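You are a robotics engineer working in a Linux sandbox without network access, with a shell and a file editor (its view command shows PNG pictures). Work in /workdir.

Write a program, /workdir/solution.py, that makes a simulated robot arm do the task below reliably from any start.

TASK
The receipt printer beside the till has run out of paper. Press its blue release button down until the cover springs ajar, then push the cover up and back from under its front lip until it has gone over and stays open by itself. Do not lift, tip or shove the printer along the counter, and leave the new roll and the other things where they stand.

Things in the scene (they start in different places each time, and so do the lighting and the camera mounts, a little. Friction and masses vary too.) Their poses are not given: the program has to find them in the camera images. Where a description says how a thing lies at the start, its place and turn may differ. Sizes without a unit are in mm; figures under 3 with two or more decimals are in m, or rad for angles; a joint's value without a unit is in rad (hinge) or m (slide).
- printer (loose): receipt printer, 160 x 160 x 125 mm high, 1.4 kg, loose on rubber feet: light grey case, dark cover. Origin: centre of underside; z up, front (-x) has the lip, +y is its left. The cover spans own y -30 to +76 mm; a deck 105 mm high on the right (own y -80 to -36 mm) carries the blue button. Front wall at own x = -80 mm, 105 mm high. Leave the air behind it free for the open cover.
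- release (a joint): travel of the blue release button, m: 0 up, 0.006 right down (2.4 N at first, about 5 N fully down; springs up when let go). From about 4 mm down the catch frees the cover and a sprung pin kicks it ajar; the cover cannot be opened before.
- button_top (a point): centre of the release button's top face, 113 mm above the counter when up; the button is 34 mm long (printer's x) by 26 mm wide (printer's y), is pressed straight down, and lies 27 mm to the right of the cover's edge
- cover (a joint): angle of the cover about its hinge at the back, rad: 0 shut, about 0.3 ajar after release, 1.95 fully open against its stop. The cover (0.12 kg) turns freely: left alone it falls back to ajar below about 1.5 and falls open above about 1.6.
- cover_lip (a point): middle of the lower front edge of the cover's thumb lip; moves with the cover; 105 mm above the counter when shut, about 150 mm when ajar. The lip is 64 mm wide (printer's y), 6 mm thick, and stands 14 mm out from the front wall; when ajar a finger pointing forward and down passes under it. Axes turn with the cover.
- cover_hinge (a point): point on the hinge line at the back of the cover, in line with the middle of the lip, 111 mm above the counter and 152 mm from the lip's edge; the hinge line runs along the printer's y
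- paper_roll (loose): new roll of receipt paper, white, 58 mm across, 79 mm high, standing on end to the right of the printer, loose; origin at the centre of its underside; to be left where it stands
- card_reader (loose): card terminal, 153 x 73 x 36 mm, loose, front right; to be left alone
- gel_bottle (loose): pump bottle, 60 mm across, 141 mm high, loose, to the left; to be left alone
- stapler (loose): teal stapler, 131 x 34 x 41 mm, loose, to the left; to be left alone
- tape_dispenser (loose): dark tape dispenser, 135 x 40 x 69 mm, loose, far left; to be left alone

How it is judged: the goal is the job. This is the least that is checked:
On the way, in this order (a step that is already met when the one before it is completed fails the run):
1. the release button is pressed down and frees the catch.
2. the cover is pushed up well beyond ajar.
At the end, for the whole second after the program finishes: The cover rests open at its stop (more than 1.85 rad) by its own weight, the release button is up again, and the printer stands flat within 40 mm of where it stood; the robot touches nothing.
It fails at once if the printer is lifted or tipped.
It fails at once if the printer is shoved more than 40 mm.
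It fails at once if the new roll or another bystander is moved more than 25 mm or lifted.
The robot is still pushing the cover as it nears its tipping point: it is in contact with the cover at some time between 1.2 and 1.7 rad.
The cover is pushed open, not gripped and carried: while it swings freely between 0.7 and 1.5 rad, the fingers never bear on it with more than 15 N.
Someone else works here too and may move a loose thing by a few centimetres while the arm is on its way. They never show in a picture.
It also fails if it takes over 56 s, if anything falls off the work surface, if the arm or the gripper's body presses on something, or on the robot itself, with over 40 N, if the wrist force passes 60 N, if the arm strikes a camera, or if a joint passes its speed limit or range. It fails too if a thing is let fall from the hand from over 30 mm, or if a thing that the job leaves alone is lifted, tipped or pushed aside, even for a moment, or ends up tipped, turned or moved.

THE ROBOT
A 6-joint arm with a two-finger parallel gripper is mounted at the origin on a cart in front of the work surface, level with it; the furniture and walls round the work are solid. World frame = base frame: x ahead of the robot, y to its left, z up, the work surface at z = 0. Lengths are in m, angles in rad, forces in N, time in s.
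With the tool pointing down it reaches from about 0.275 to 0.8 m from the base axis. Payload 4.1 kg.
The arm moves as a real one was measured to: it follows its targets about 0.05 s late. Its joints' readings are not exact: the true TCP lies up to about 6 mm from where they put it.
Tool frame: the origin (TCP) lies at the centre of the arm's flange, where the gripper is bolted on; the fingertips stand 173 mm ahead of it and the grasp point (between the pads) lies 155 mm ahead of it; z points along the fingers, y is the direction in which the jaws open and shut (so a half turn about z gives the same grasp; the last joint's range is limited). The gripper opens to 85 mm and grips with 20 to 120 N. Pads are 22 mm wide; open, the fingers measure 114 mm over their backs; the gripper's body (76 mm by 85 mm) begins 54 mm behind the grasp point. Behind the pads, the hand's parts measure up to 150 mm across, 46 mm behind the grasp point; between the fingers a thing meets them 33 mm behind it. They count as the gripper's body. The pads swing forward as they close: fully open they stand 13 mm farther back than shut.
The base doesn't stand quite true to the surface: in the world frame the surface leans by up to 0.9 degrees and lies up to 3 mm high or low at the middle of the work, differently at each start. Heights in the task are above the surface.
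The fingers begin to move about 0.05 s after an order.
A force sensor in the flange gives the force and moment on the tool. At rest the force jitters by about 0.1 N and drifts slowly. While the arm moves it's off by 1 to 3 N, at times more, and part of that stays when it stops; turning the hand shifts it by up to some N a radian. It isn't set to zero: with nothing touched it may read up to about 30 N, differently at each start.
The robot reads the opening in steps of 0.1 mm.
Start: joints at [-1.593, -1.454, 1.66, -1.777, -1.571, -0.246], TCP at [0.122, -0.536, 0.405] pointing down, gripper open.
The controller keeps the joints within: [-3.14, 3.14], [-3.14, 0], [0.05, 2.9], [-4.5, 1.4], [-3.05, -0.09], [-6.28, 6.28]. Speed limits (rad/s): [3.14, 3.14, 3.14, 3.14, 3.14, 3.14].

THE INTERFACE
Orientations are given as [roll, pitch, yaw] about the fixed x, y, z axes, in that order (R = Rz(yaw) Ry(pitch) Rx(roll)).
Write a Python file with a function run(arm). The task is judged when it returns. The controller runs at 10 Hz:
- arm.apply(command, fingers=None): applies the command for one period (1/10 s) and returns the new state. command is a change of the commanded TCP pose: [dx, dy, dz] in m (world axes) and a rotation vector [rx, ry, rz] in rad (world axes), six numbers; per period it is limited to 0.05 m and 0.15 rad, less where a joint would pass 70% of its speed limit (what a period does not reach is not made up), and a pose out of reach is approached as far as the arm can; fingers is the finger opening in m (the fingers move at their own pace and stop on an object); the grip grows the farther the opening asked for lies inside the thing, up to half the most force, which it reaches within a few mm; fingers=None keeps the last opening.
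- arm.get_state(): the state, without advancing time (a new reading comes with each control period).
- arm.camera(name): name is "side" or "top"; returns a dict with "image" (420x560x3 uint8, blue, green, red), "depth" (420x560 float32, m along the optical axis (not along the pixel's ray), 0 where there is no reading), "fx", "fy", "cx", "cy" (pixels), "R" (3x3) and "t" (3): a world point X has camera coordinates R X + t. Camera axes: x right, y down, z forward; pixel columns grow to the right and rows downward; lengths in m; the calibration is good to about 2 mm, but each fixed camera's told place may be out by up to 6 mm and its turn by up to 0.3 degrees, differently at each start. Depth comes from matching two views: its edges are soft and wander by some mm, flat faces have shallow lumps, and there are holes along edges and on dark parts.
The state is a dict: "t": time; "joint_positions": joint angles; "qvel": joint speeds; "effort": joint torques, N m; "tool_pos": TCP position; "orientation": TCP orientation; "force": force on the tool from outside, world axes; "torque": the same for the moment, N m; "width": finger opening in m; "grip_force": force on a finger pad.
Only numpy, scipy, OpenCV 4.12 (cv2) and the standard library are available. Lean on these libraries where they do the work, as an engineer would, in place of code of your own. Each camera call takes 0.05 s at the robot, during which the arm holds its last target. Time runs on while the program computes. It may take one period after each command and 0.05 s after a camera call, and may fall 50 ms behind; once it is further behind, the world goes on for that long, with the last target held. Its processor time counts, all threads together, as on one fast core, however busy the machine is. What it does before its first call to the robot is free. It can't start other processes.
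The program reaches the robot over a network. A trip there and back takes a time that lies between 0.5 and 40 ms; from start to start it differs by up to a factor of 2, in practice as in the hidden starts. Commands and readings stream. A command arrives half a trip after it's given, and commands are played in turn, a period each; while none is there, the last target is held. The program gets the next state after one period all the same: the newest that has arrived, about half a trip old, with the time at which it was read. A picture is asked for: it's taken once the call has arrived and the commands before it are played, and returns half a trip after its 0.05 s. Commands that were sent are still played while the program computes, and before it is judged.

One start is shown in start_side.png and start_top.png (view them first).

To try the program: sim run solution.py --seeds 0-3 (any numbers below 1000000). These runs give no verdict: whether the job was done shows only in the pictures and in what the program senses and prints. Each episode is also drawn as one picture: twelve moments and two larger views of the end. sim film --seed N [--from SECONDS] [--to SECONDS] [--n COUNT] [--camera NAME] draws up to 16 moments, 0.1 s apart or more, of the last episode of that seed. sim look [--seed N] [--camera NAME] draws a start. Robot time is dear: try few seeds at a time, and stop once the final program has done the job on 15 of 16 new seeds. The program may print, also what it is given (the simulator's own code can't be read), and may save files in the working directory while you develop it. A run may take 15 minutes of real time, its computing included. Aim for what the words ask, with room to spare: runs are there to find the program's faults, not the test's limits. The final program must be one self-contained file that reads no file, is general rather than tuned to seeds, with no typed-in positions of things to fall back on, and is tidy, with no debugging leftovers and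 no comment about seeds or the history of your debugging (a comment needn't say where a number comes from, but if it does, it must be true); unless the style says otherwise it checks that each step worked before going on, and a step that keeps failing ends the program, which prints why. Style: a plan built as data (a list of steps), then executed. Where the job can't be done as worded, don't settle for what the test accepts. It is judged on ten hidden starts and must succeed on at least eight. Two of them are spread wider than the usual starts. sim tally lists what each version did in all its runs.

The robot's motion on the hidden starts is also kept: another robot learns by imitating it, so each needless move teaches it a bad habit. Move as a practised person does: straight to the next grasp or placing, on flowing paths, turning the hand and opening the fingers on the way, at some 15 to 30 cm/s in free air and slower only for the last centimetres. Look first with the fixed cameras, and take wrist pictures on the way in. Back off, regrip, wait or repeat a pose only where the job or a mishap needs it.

View /workdir/start_side.png

View /workdir/start_top.png

```bash
cd /workdir; ls -la; sim --help; sim run --help; sim film --help; sim look --help; nproc; python3 -V
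```

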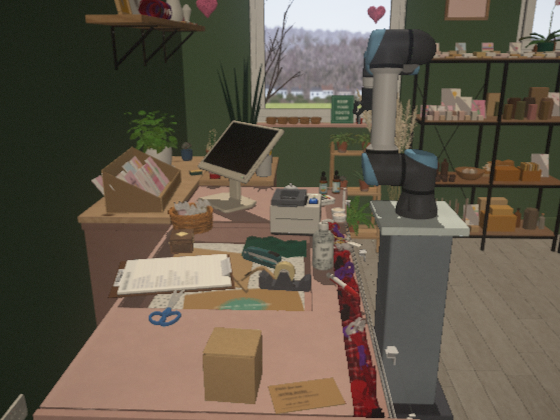

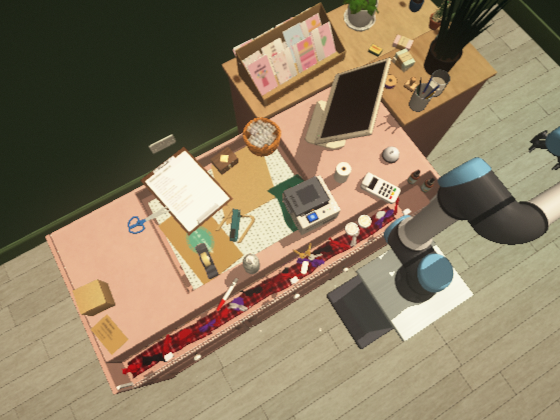

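```text
total 708
drwxr-xr-x  3 agent agent   4096 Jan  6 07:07 .
drwxr-xr-x 23 root  root    4096 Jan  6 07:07 ..
drwxr-xr-x  2 agent agent   4096 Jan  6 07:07 pics
-rw-r--r--  1 agent agent 346284 Jan  1  1970 start_side.png
-rw-r--r--  1 agent agent 361609 Jan  1  1970 start_top.png
usage: sim [-h] {run,look,film,tally} ...

positional arguments:
  {run,look,film,tally}

options:
  -h, --help            show this help message and exit
usage: sim run [-h] [--seeds SEEDS] [--film] program

positional arguments:
  program

options:
  -h, --help     show this help message and exit
  --seeds SEEDS
  --film
usage: sim film [-h] [--seed SEED] [--from START] [--to STOP] [--n N]
                [--camera CAMERA]

options:
  -h, --help       show this help message and exit
  --seed SEED
  --from START
  --to STOP
  --n N
  --camera CAMERA
usage: sim look [-h] [--seed SEED] [--camera CAMERA]

options:
  -h, --help       show this help message and exit
  --seed SEED
  --camera CAMERA
4
Python 3.13.15
```

```bash
cd /workdir; mkdir -p dev data; cat > dev/grab.py <<'E'
import numpy as np, pickle, time, os
def run(arm):
    s=arm.get_state(); print(s)
    d={'state':s}
    d['shots']=[{n:arm.camera(n) for n in ('top','side')} for _ in range(3)]
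    for n in ('top','side'):
        c=d['shots'][0][n]; print(n,{k:v for k,v in c.items() if k not in('image','depth')}, -np.array(c['R']).T@np.array(c['t']))
    print(arm.get_state()['t'], os.getcwd())
    pickle.dump(d,open('data/g_%d.pkl'%(time.time()*1000),'wb'))
E
sim run dev/grab.py --seeds 0-5; ls data pics
```

```text
seed 0: ran (1.77 s)
  peaks (forces smoothed over 0.04 s; joint_speed as a share of its limit): {'wrist_N': 0.02, 'joint_speed': 0.0}
  printed:
    {'t': 0.0, 'joint_positions': array([-1.59312 , -1.453512,  1.660032, -1.777296, -1.5708  , -0.246144]), 'qvel': array([ 8.12659191e-04,  1.33656714e-04, -2.78297957e-04, -7.46696595e-04,
           -2.59566113e-05, -6.64909001e-05]), 'effort': array([-1.09116392e-01, -2.77734810e+01, -2.27598235e+01, -2.54687059e+00,
            4.22045405e-03,  1.42893664e-03]), 'tool_pos': array([ 0.12205979, -0.53625799,  0.40469665]), 'orientation': array([-3.14159126e+00,  2.06091644e-05, -1.34697600e+00]), 'force': array([  3.61337083,   6.72378791, -11.24823954]), 'torque': array([ 0.23854702, -0.0144948 ,  0.06852259]), 'grip_force': 0.0, 'width': 0.085374}
    top {'fx': 410.62848576547606, 'fy': 410.62848576547606, 'cx': 276.98821502146, 'cy': 208.71586131997432, 'R': array([[-0.46201253, -0.88686051, -0.00478137],
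           [-0.83719051,  0.43790326, -0.32764734],
           [ 0.29267127, -0.14737426, -0.944788  ]]), 't': array([0.52388974, 0.30505599, 1.49610595])} [0.05956638 0.55151962 1.51595863]
    side {'fx': 507.0000334186275, 'fy': 507.0000334186275, 'cx': 278.0503127991165, 'cy': 211.75027907591033, 'R': array([[-0.9993373 , -0.03407536, -0.01279963],
           [ 0.00104057,  0.32475084, -0.94579903],
           [ 0.03638513, -0.94518557, -0.32450017]]), 't': array([ 0.49306435, -0.00982636,  1.90153163])} [0.42356034 1.81729273 0.61406461]
    0.4667 /workdir
seed 1: ran (1.72 s)
  peaks (forces smoothed over 0.04 s; joint_speed as a share of its limit): {'wrist_N': 0.02, 'joint_speed': 0.0}
  printed:
    {'t': 0.0, 'joint_positions': array([-1.593096, -1.453488,  1.660008, -1.77732 , -1.570788, -0.246084]), 'qvel': array([ 0.00021163,  0.00036048, -0.00023985, -0.0007794 ,  0.00172301,
            0.00026885]), 'effort': array([ 3.79280872e-01, -2.81445914e+01, -2.27030989e+01, -2.53120794e+00,
            2.74932195e-02,  3.33964213e-03]), 'tool_pos': array([ 0.12207358, -0.53626761,  0.40469786]), 'orientation': array([-3.14158547e+00, -5.59101776e-06, -1.34701200e+00]), 'force': array([ 0.94019597, -6.56763222, -2.90476421]), 'torque': array([ 0.02104628, -0.00433513,  0.02482652]), 'grip_force': 0.0, 'width': 0.085374}
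    top {'fx': 410.62848576547606, 'fy': 410.62848576547606, 'cx': 276.98821502146, 'cy': 208.71586131997432, 'R': array([[-0.5253461 , -0.85088797, -0.00106344],
           [-0.80984644,  0.50038937, -0.30620127],
           [ 0.26107511, -0.16000042, -0.9519662 ]]), 't': array([0.51442447, 0.24819273, 1.50744389])} [0.0776928  0.55471625 1.51157962]
    side {'fx': 507.0000334186275, 'fy': 507.0000334186275, 'cx': 278.0503127991165, 'cy': 211.75027907591033, 'R': array([[-0.99976761, -0.02099595,  0.00488752],
           [-0.01157169,  0.33139854, -0.9434199 ],
           [ 0.01818828, -0.94325722, -0.33156449]]), 't': array([ 0.48394791, -0.01450894,  1.92195841])} [0.44871044 1.82787033 0.62119983]
    0.4083 /workdir
seed 2: ran (1.79 s)
  peaks (forces smoothed over 0.04 s; joint_speed as a share of its limit): {'wrist_N': 0.02, 'joint_speed': 0.0}
  printed:
    {'t': 0.0, 'joint_positions': array([-1.59306 , -1.453488,  1.66002 , -1.777296, -1.570812, -0.246072]), 'qvel': array([-0.00049217, -0.00054983, -0.00018162,  0.00100052, -0.00045814,
           -0.00012057]), 'effort': array([-2.25927258e-01, -2.76977933e+01, -2.27718014e+01, -2.55034346e+00,
           -2.41353335e-04, -2.55962212e-03]), 'tool_pos': array([ 0.12209059, -0.5362586 ,  0.40468965]), 'orientation': array([ 3.14158533e+00,  3.51709395e-05, -1.34698800e+00]), 'force': array([-0.27213921, -2.37306114, -9.69488978]), 'torque': array([ 0.03695318, -0.14894619,  0.03618244]), 'grip_force': 0.0, 'width': 0.085374}
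    top {'fx': 410.62848576547606, 'fy': 410.62848576547606, 'cx': 276.98821502146, 'cy': 208.71586131997432, 'R': array([[-0.48793435, -0.87260354, -0.0219802 ],
           [-0.82305751,  0.46832357, -0.32132439],
           [ 0.29068265, -0.13869424, -0.94671406]]), 't': array([0.51630219, 0.27926434, 1.51576011])} [0.04116701 0.52996824 1.53607427]
    side {'fx': 507.0000334186275, 'fy': 507.0000334186275, 'cx': 278.0503127991165, 'cy': 211.75027907591033, 'R': array([[-0.99915909, -0.03161004, -0.02611341],
           [ 0.01387295,  0.33869238, -0.94079488],
           [ 0.03858297, -0.94036603, -0.33796905]]), 't': array([ 0.51794655, -0.02655454,  1.90398386])} [0.44441804 1.81580788 0.63203059]
    0.475 /workdir
seed 3: ran (1.72 s)
  peaks (forces smoothed over 0.04 s; joint_speed as a share of its limit): {'wrist_N': 0.02, 'joint_speed': 0.0}
  printed:
    {'t': 0.0, 'joint_positions': array([-1.593084, -1.453488,  1.659996, -1.777296, -1.570764, -0.246096]), 'qvel': array([-3.94968208e-04,  1.09531207e-04,  7.48158221e-05,  3.37013075e-04,
           -7.57194742e-04, -1.74795763e-04]), 'effort': array([-4.82297021e-01, -2.79287467e+01, -2.27381126e+01, -2.53698889e+00,
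           -1.87381763e-02, -5.08932744e-04]), 'tool_pos': array([ 0.12208242, -0.53626597,  0.40470126]), 'orientation': array([-3.14155927e+00,  2.00480093e-07, -1.34698800e+00]), 'force': array([3.22159514, 0.09763655, 0.51686357]), 'torque': array([-0.00722923, -0.0403622 ,  0.030139  ]), 'grip_force': 0.0, 'width': 0.085374}
    top {'fx': 410.62848576547606, 'fy': 410.62848576547606, 'cx': 276.98821502146, 'cy': 208.71586131997432, 'R': array([[-0.47539812, -0.87970302, -0.01091921],
           [-0.82949902,  0.45233386, -0.32760565],
           [ 0.29313481, -0.14668563, -0.94475145]]), 't': array([0.50866643, 0.28630692, 1.50637807])} [0.03773853 0.5389331  1.52250287]
    side {'fx': 507.0000334186275, 'fy': 507.0000334186275, 'cx': 278.0503127991165, 'cy': 211.75027907591033, 'R': array([[-0.99843456, -0.05492997,  0.01054214],
           [-0.02827725,  0.33310355, -0.94246614],
           [ 0.04825801, -0.94128886, -0.33413537]]), 't': array([ 0.50653049, -0.01222894,  1.89665229])} [0.41386307 1.81719488 0.61687333]
    0.4083 /workdir
seed 4: ran (1.71 s)
  peaks (forces smoothed over 0.04 s; joint_speed as a share of its limit): {'wrist_N': 0.03, 'joint_speed': 0.0}
  printed:
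    {'t': 0.0, 'joint_positions': array([-1.593096, -1.453488,  1.660008, -1.777284, -1.570788, -0.246108]), 'qvel': array([ 0.00049652,  0.00035464,  0.00022555, -0.00092024,  0.00039719,
            0.00015059]), 'effort': array([ 3.01280844e-01, -2.82191146e+01, -2.26968296e+01, -2.52762769e+00,
            1.45472480e-02, -1.88198807e-03]), 'tool_pos': array([ 0.12207366, -0.53626401,  0.40469426]), 'orientation': array([-3.14157670e+00,  2.93240571e-05, -1.34698800e+00]), 'force': array([-8.14324246, -0.78168649, -2.40538178]), 'torque': array([-0.04084264,  0.22639023,  0.07317354]), 'grip_force': 0.0, 'width': 0.085374}
    top {'fx': 410.62848576547606, 'fy': 410.62848576547606, 'cx': 276.98821502146, 'cy': 208.71586131997432, 'R': array([[-0.50136527, -0.86523456, -0.00142051],
           [-0.81692263,  0.4739103 , -0.3287042 ],
           [ 0.28507943, -0.16364042, -0.94443186]]), 't': array([0.52023222, 0.29357411, 1.49518623])} [0.07440686 0.55566801 1.50933955]
    side {'fx': 507.0000334186275, 'fy': 507.0000334186275, 'cx': 278.0503127991165, 'cy': 211.75027907591033, 'R': array([[-0.99780122, -0.05607282,  0.03533501],
           [-0.05138946,  0.31785873, -0.9467444 ],
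           [ 0.04185509, -0.94647856, -0.32004138]]), 't': array([0.515188  , 0.02954896, 1.9131794 ])} [0.43549742 1.83027894 0.62206771]
    0.4 /workdir
seed 5: ran (1.77 s)
  peaks (forces smoothed over 0.04 s; joint_speed as a share of its limit): {'wrist_N': 0.03, 'joint_speed': 0.0}
  printed:
    {'t': 0.0, 'joint_positions': array([-1.593084, -1.453512,  1.660008, -1.777332, -1.570788, -0.246132]), 'qvel': array([ 0.00036393,  0.00093188, -0.0002108 , -0.00085766,  0.00048965,
           -0.00037607]), 'effort': array([-1.82268480e-01, -2.76120115e+01, -2.27898016e+01, -2.55114715e+00,
            5.09826099e-04,  1.64722622e-03]), 'tool_pos': array([ 0.12208012, -0.53626155,  0.40471186]), 'orientation': array([ 3.14159106e+00, -4.05063991e-05, -1.34695200e+00]), 'force': array([ 1.44664207, -7.87505195, -1.57307202]), 'torque': array([-0.53804621, -0.04823981, -0.25904201]), 'grip_force': 0.0, 'width': 0.085374}
    top {'fx': 410.62848576547606, 'fy': 410.62848576547606, 'cx': 276.98821502146, 'cy': 208.71586131997432, 'R': array([[-0.47585479, -0.87937731, -0.01605508],
           [-0.82756982,  0.4538521 , -0.33037323],
           [ 0.29780935, -0.14392298, -0.94371381]]), 't': array([0.50968517, 0.29556354, 1.51488887])} [0.03598752 0.53209077 1.53545088]
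    side {'fx': 507.0000334186275, 'fy': 507.0000334186275, 'cx': 278.0503127991165, 'cy': 211.75027907591033, 'R': array([[-0.999691  , -0.01429762, -0.02033406],
           [ 0.0141891 ,  0.3434384 , -0.93906801],
           [ 0.02040994, -0.93906637, -0.34312941]]), 't': array([ 0.49057725, -0.03959694,  1.90465801])} [0.45211355 1.80921348 0.6263354 ]
    0.4667 /workdir
6 run
data:
g_1799219282946.pkl
g_1799219282987.pkl
g_1799219283054.pkl
g_1799219283411.pkl
g_1799219294317.pkl
g_1799219294851.pkl

pics:
```

```bash
cd /workdir; cat > dev/view.py <<'E'
import numpy as np, pickle, glob, cv2
def cloud(c):
    d=c['depth'];v,u=np.indices(d.shape)
    P=np.stack([(u-c['cx'])/c['fx']*d,(v-c['cy'])/c['fy']*d,d],-1)
    return (P-c['t'])@c['R']
def proj(c,X):
    p=np.asarray(X)@c['R'].T+c['t']; return np.stack([p[...,0]/p[...,2]*c['fx']+c['cx'],p[...,1]/p[...,2]*c['fy']+c['cy']],-1)
if __name__=='__main__':
  for name in ('top','side'):
    rows=[]
    for f in sorted(glob.glob('data/g_*.pkl')):
        c=pickle.load(open(f,'rb'))['shots'][0][name]
        P=cloud(c)
        u,v=(312,200) if name=='top' else (298,210)
        sl=np.s_[v-55:v+55,u-55:u+55]
        z=cv2.applyColorMap(np.clip((P[...,2]+.02)/.18*255,0,255).astype('u1'),cv2.COLORMAP_TURBO); z[c['depth']==0]=0
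        rows.append(np.vstack([cv2.resize(a[sl],None,fx=4,fy=4,interpolation=cv2.INTER_NEAREST) for a in (c['image'],z)]))
    cv2.imwrite(f'data/{name}.png',np.vstack([np.hstack(rows[:3]),np.hstack(rows[3:6])]))
E
python3 dev/view.py; python3 -c "import matplotlib"
```

View /workdir/data/top.png

View /workdir/data/side.png

```text
Traceback (most recent call last):
  File "<string>", line 1, in <module>
    import matplotlib
ModuleNotFoundError: No module named 'matplotlib'
```

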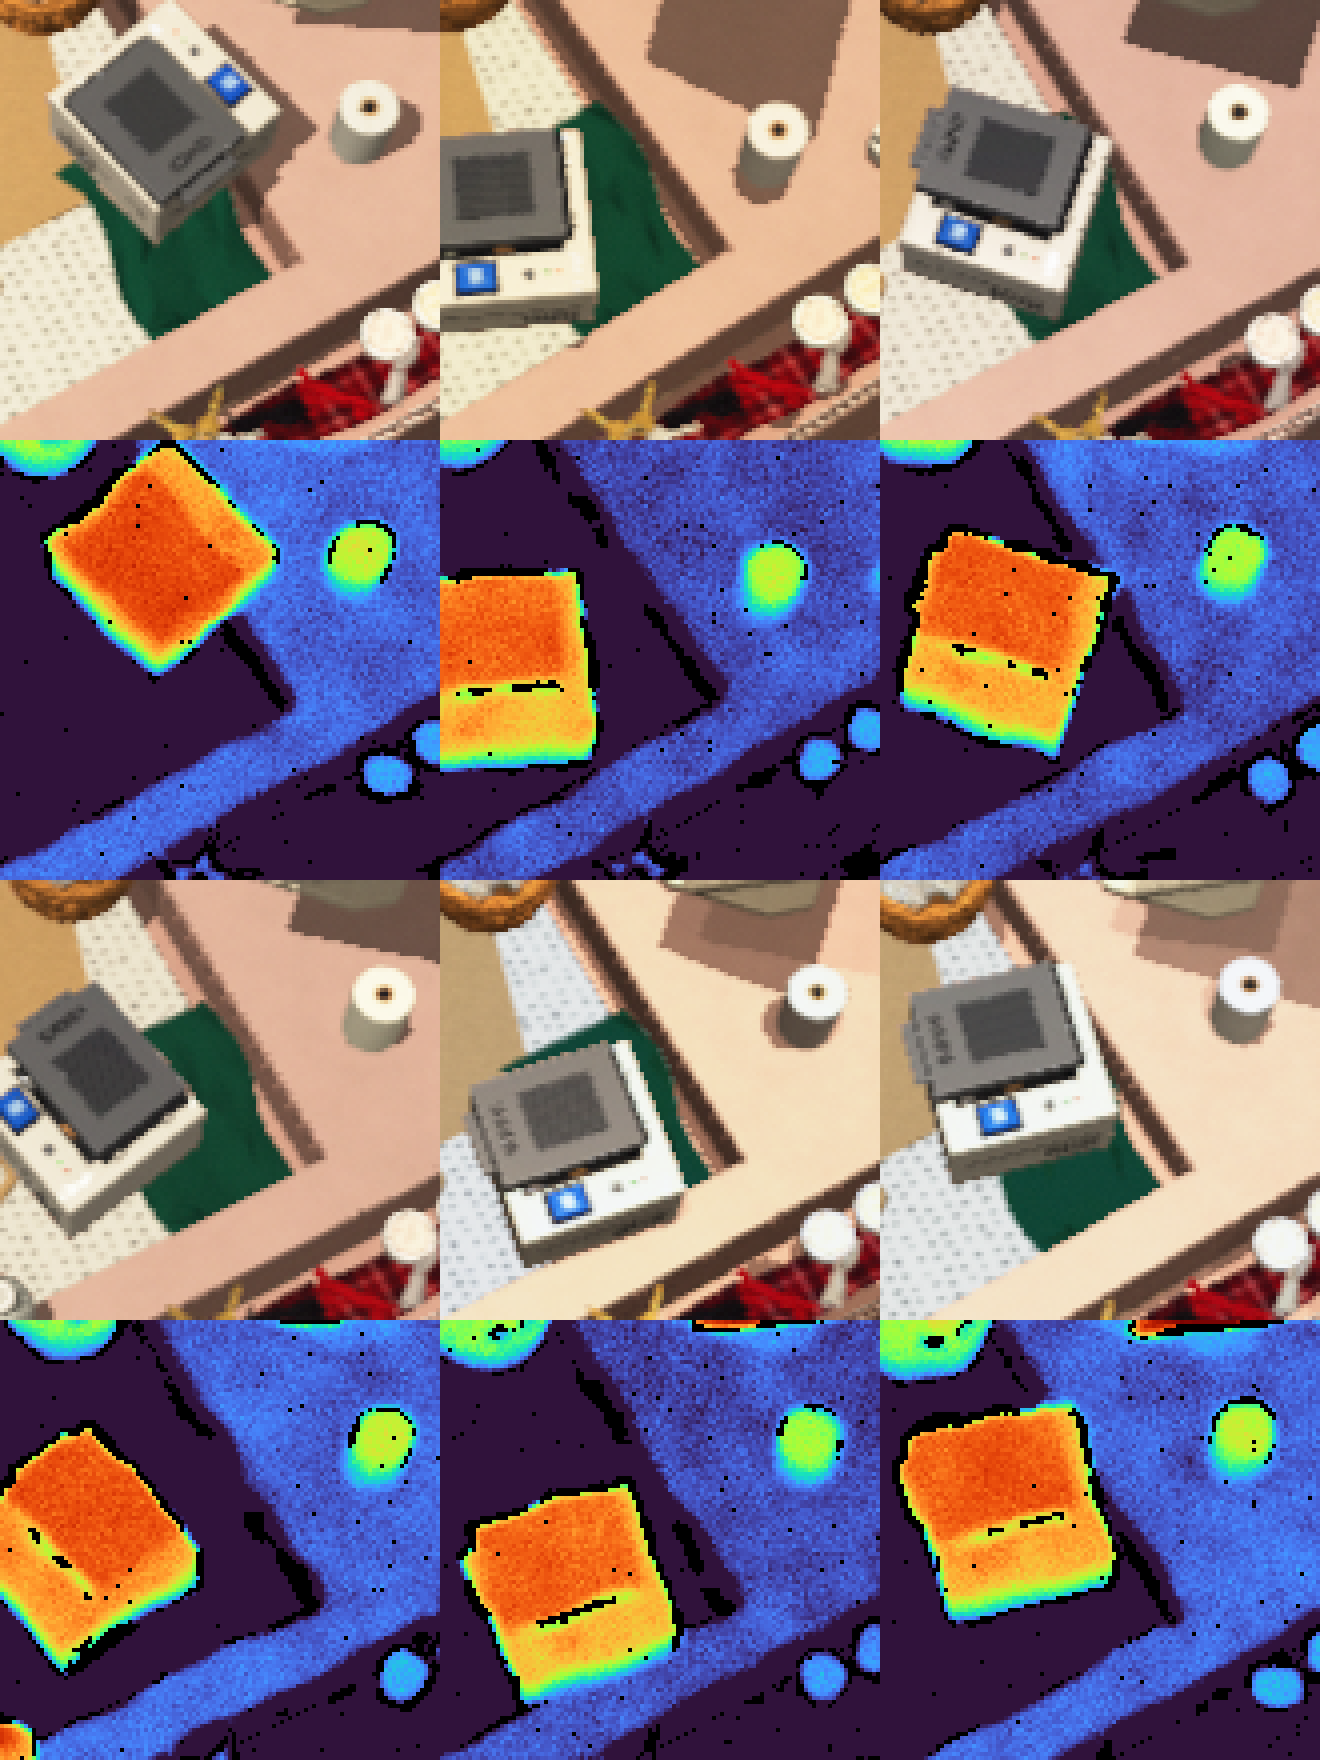

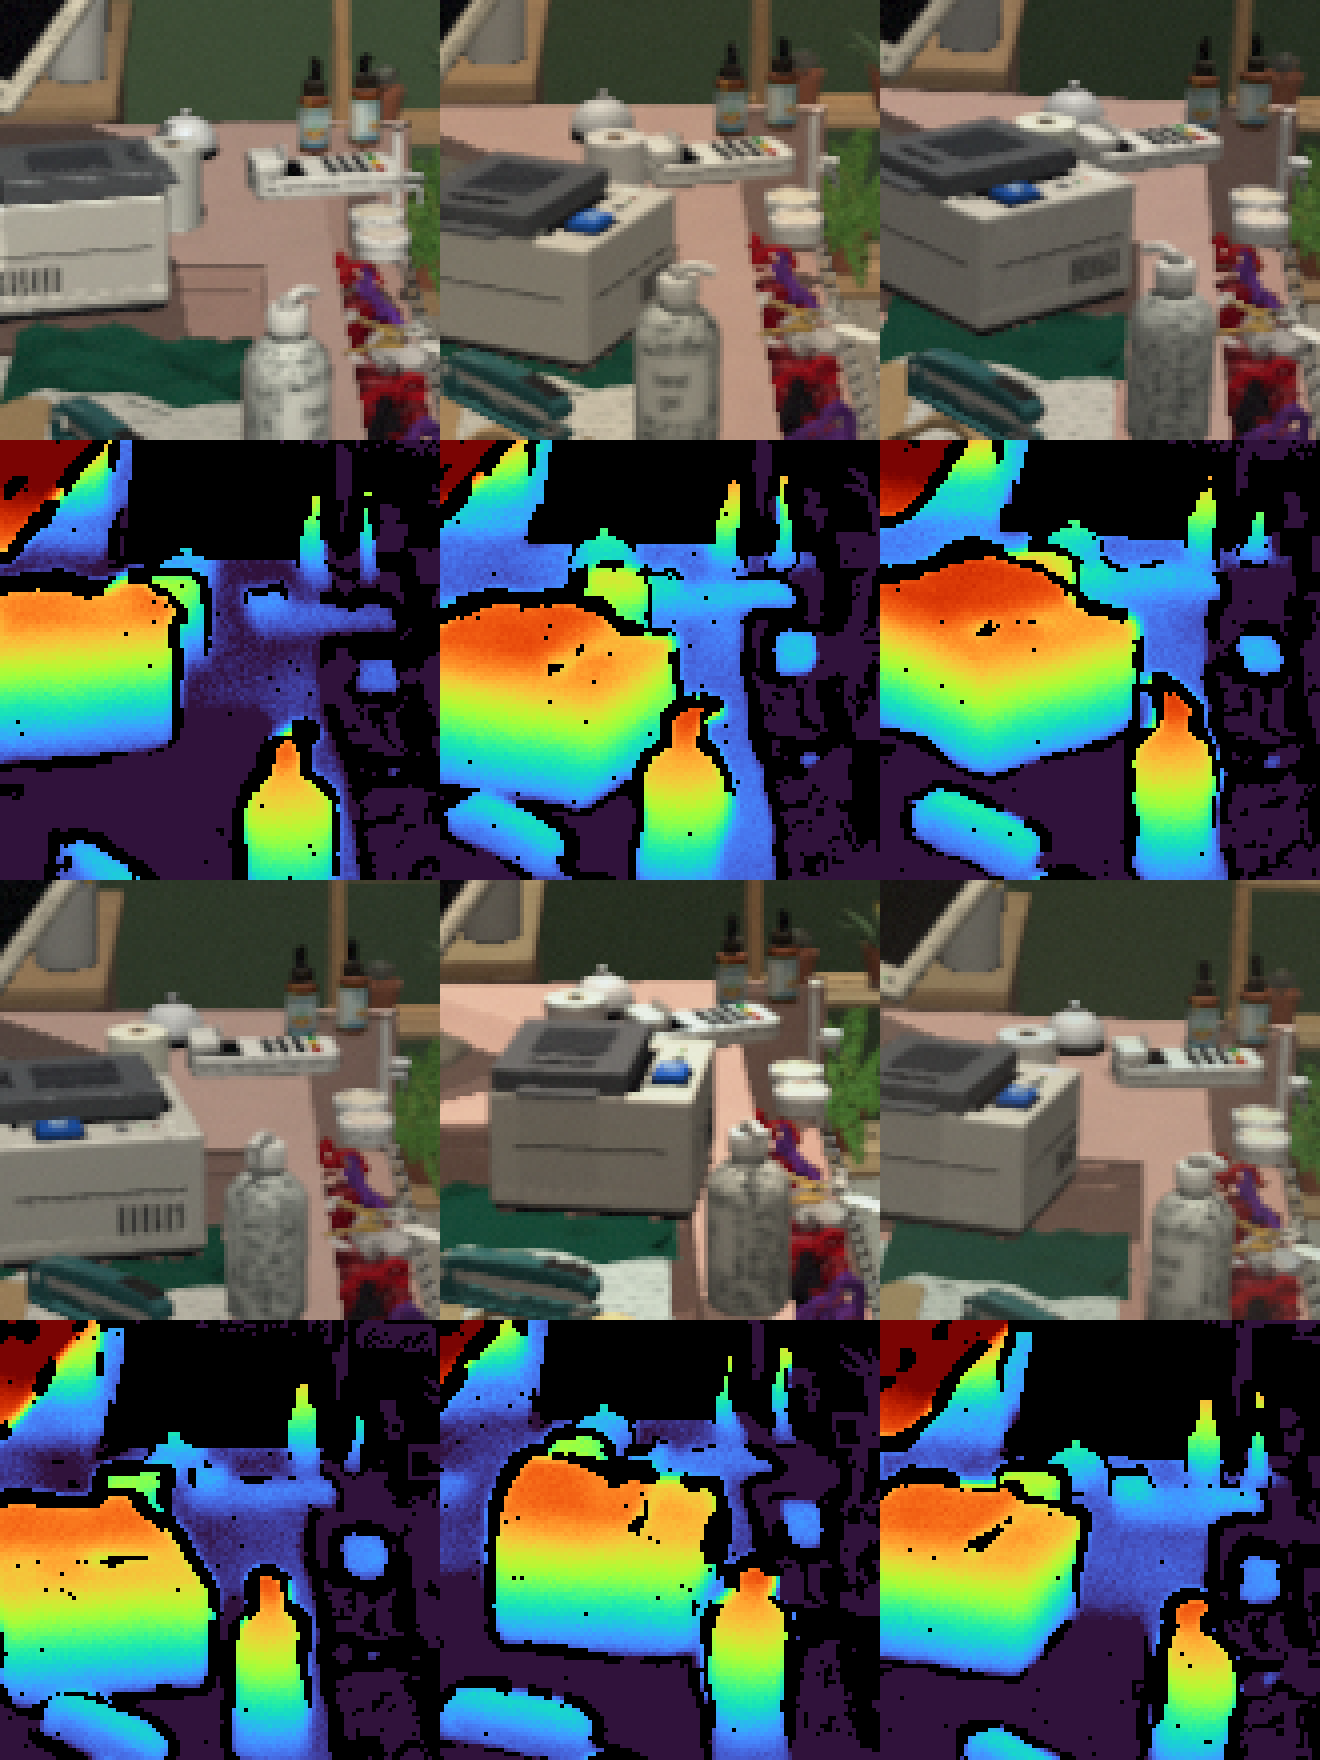

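```bash
cd /workdir; sim run dev/grab.py --seeds 6-15 | grep -c ran; cat > dev/ortho.py <<'E'
import sys; sys.path.insert(0,'dev')
from view import *
rows=[]
for f in sorted(glob.glob('data/g_*.pkl')):
    c=pickle.load(open(f,'rb'))['shots'][0]['top']
    res=.002
    X,Y=np.meshgrid(np.arange(.9,.15,-res),np.arange(.7,-.2,-res),indexing='ij')
    uv=proj(c,np.stack([X,Y,X*0+.11],-1)).astype('f4')
    im=cv2.remap(c['image'],uv[...,0],uv[...,1],cv2.INTER_CUBIC)
    for x in np.arange(.2,.9,.1): cv2.line(im,(0,int((.9-x)/res)),(12,int((.9-x)/res)),(255,255,0)); cv2.putText(im,'%.1f'%x,(12,int((.9-x)/res)),0,.35,(255,255,0))
    for y in np.arange(-.1,.7,.1): cv2.putText(im,'|%.1f'%y,(int((.7-y)/res),370),0,.35,(255,255,0))
    rows.append(im)
cv2.imwrite('data/ortho.png',np.vstack([np.hstack(rows[i:i+4]) for i in range(0,16,4)]))
E
python3 dev/ortho.py
```

View /workdir/data/ortho.png

```text
10
```

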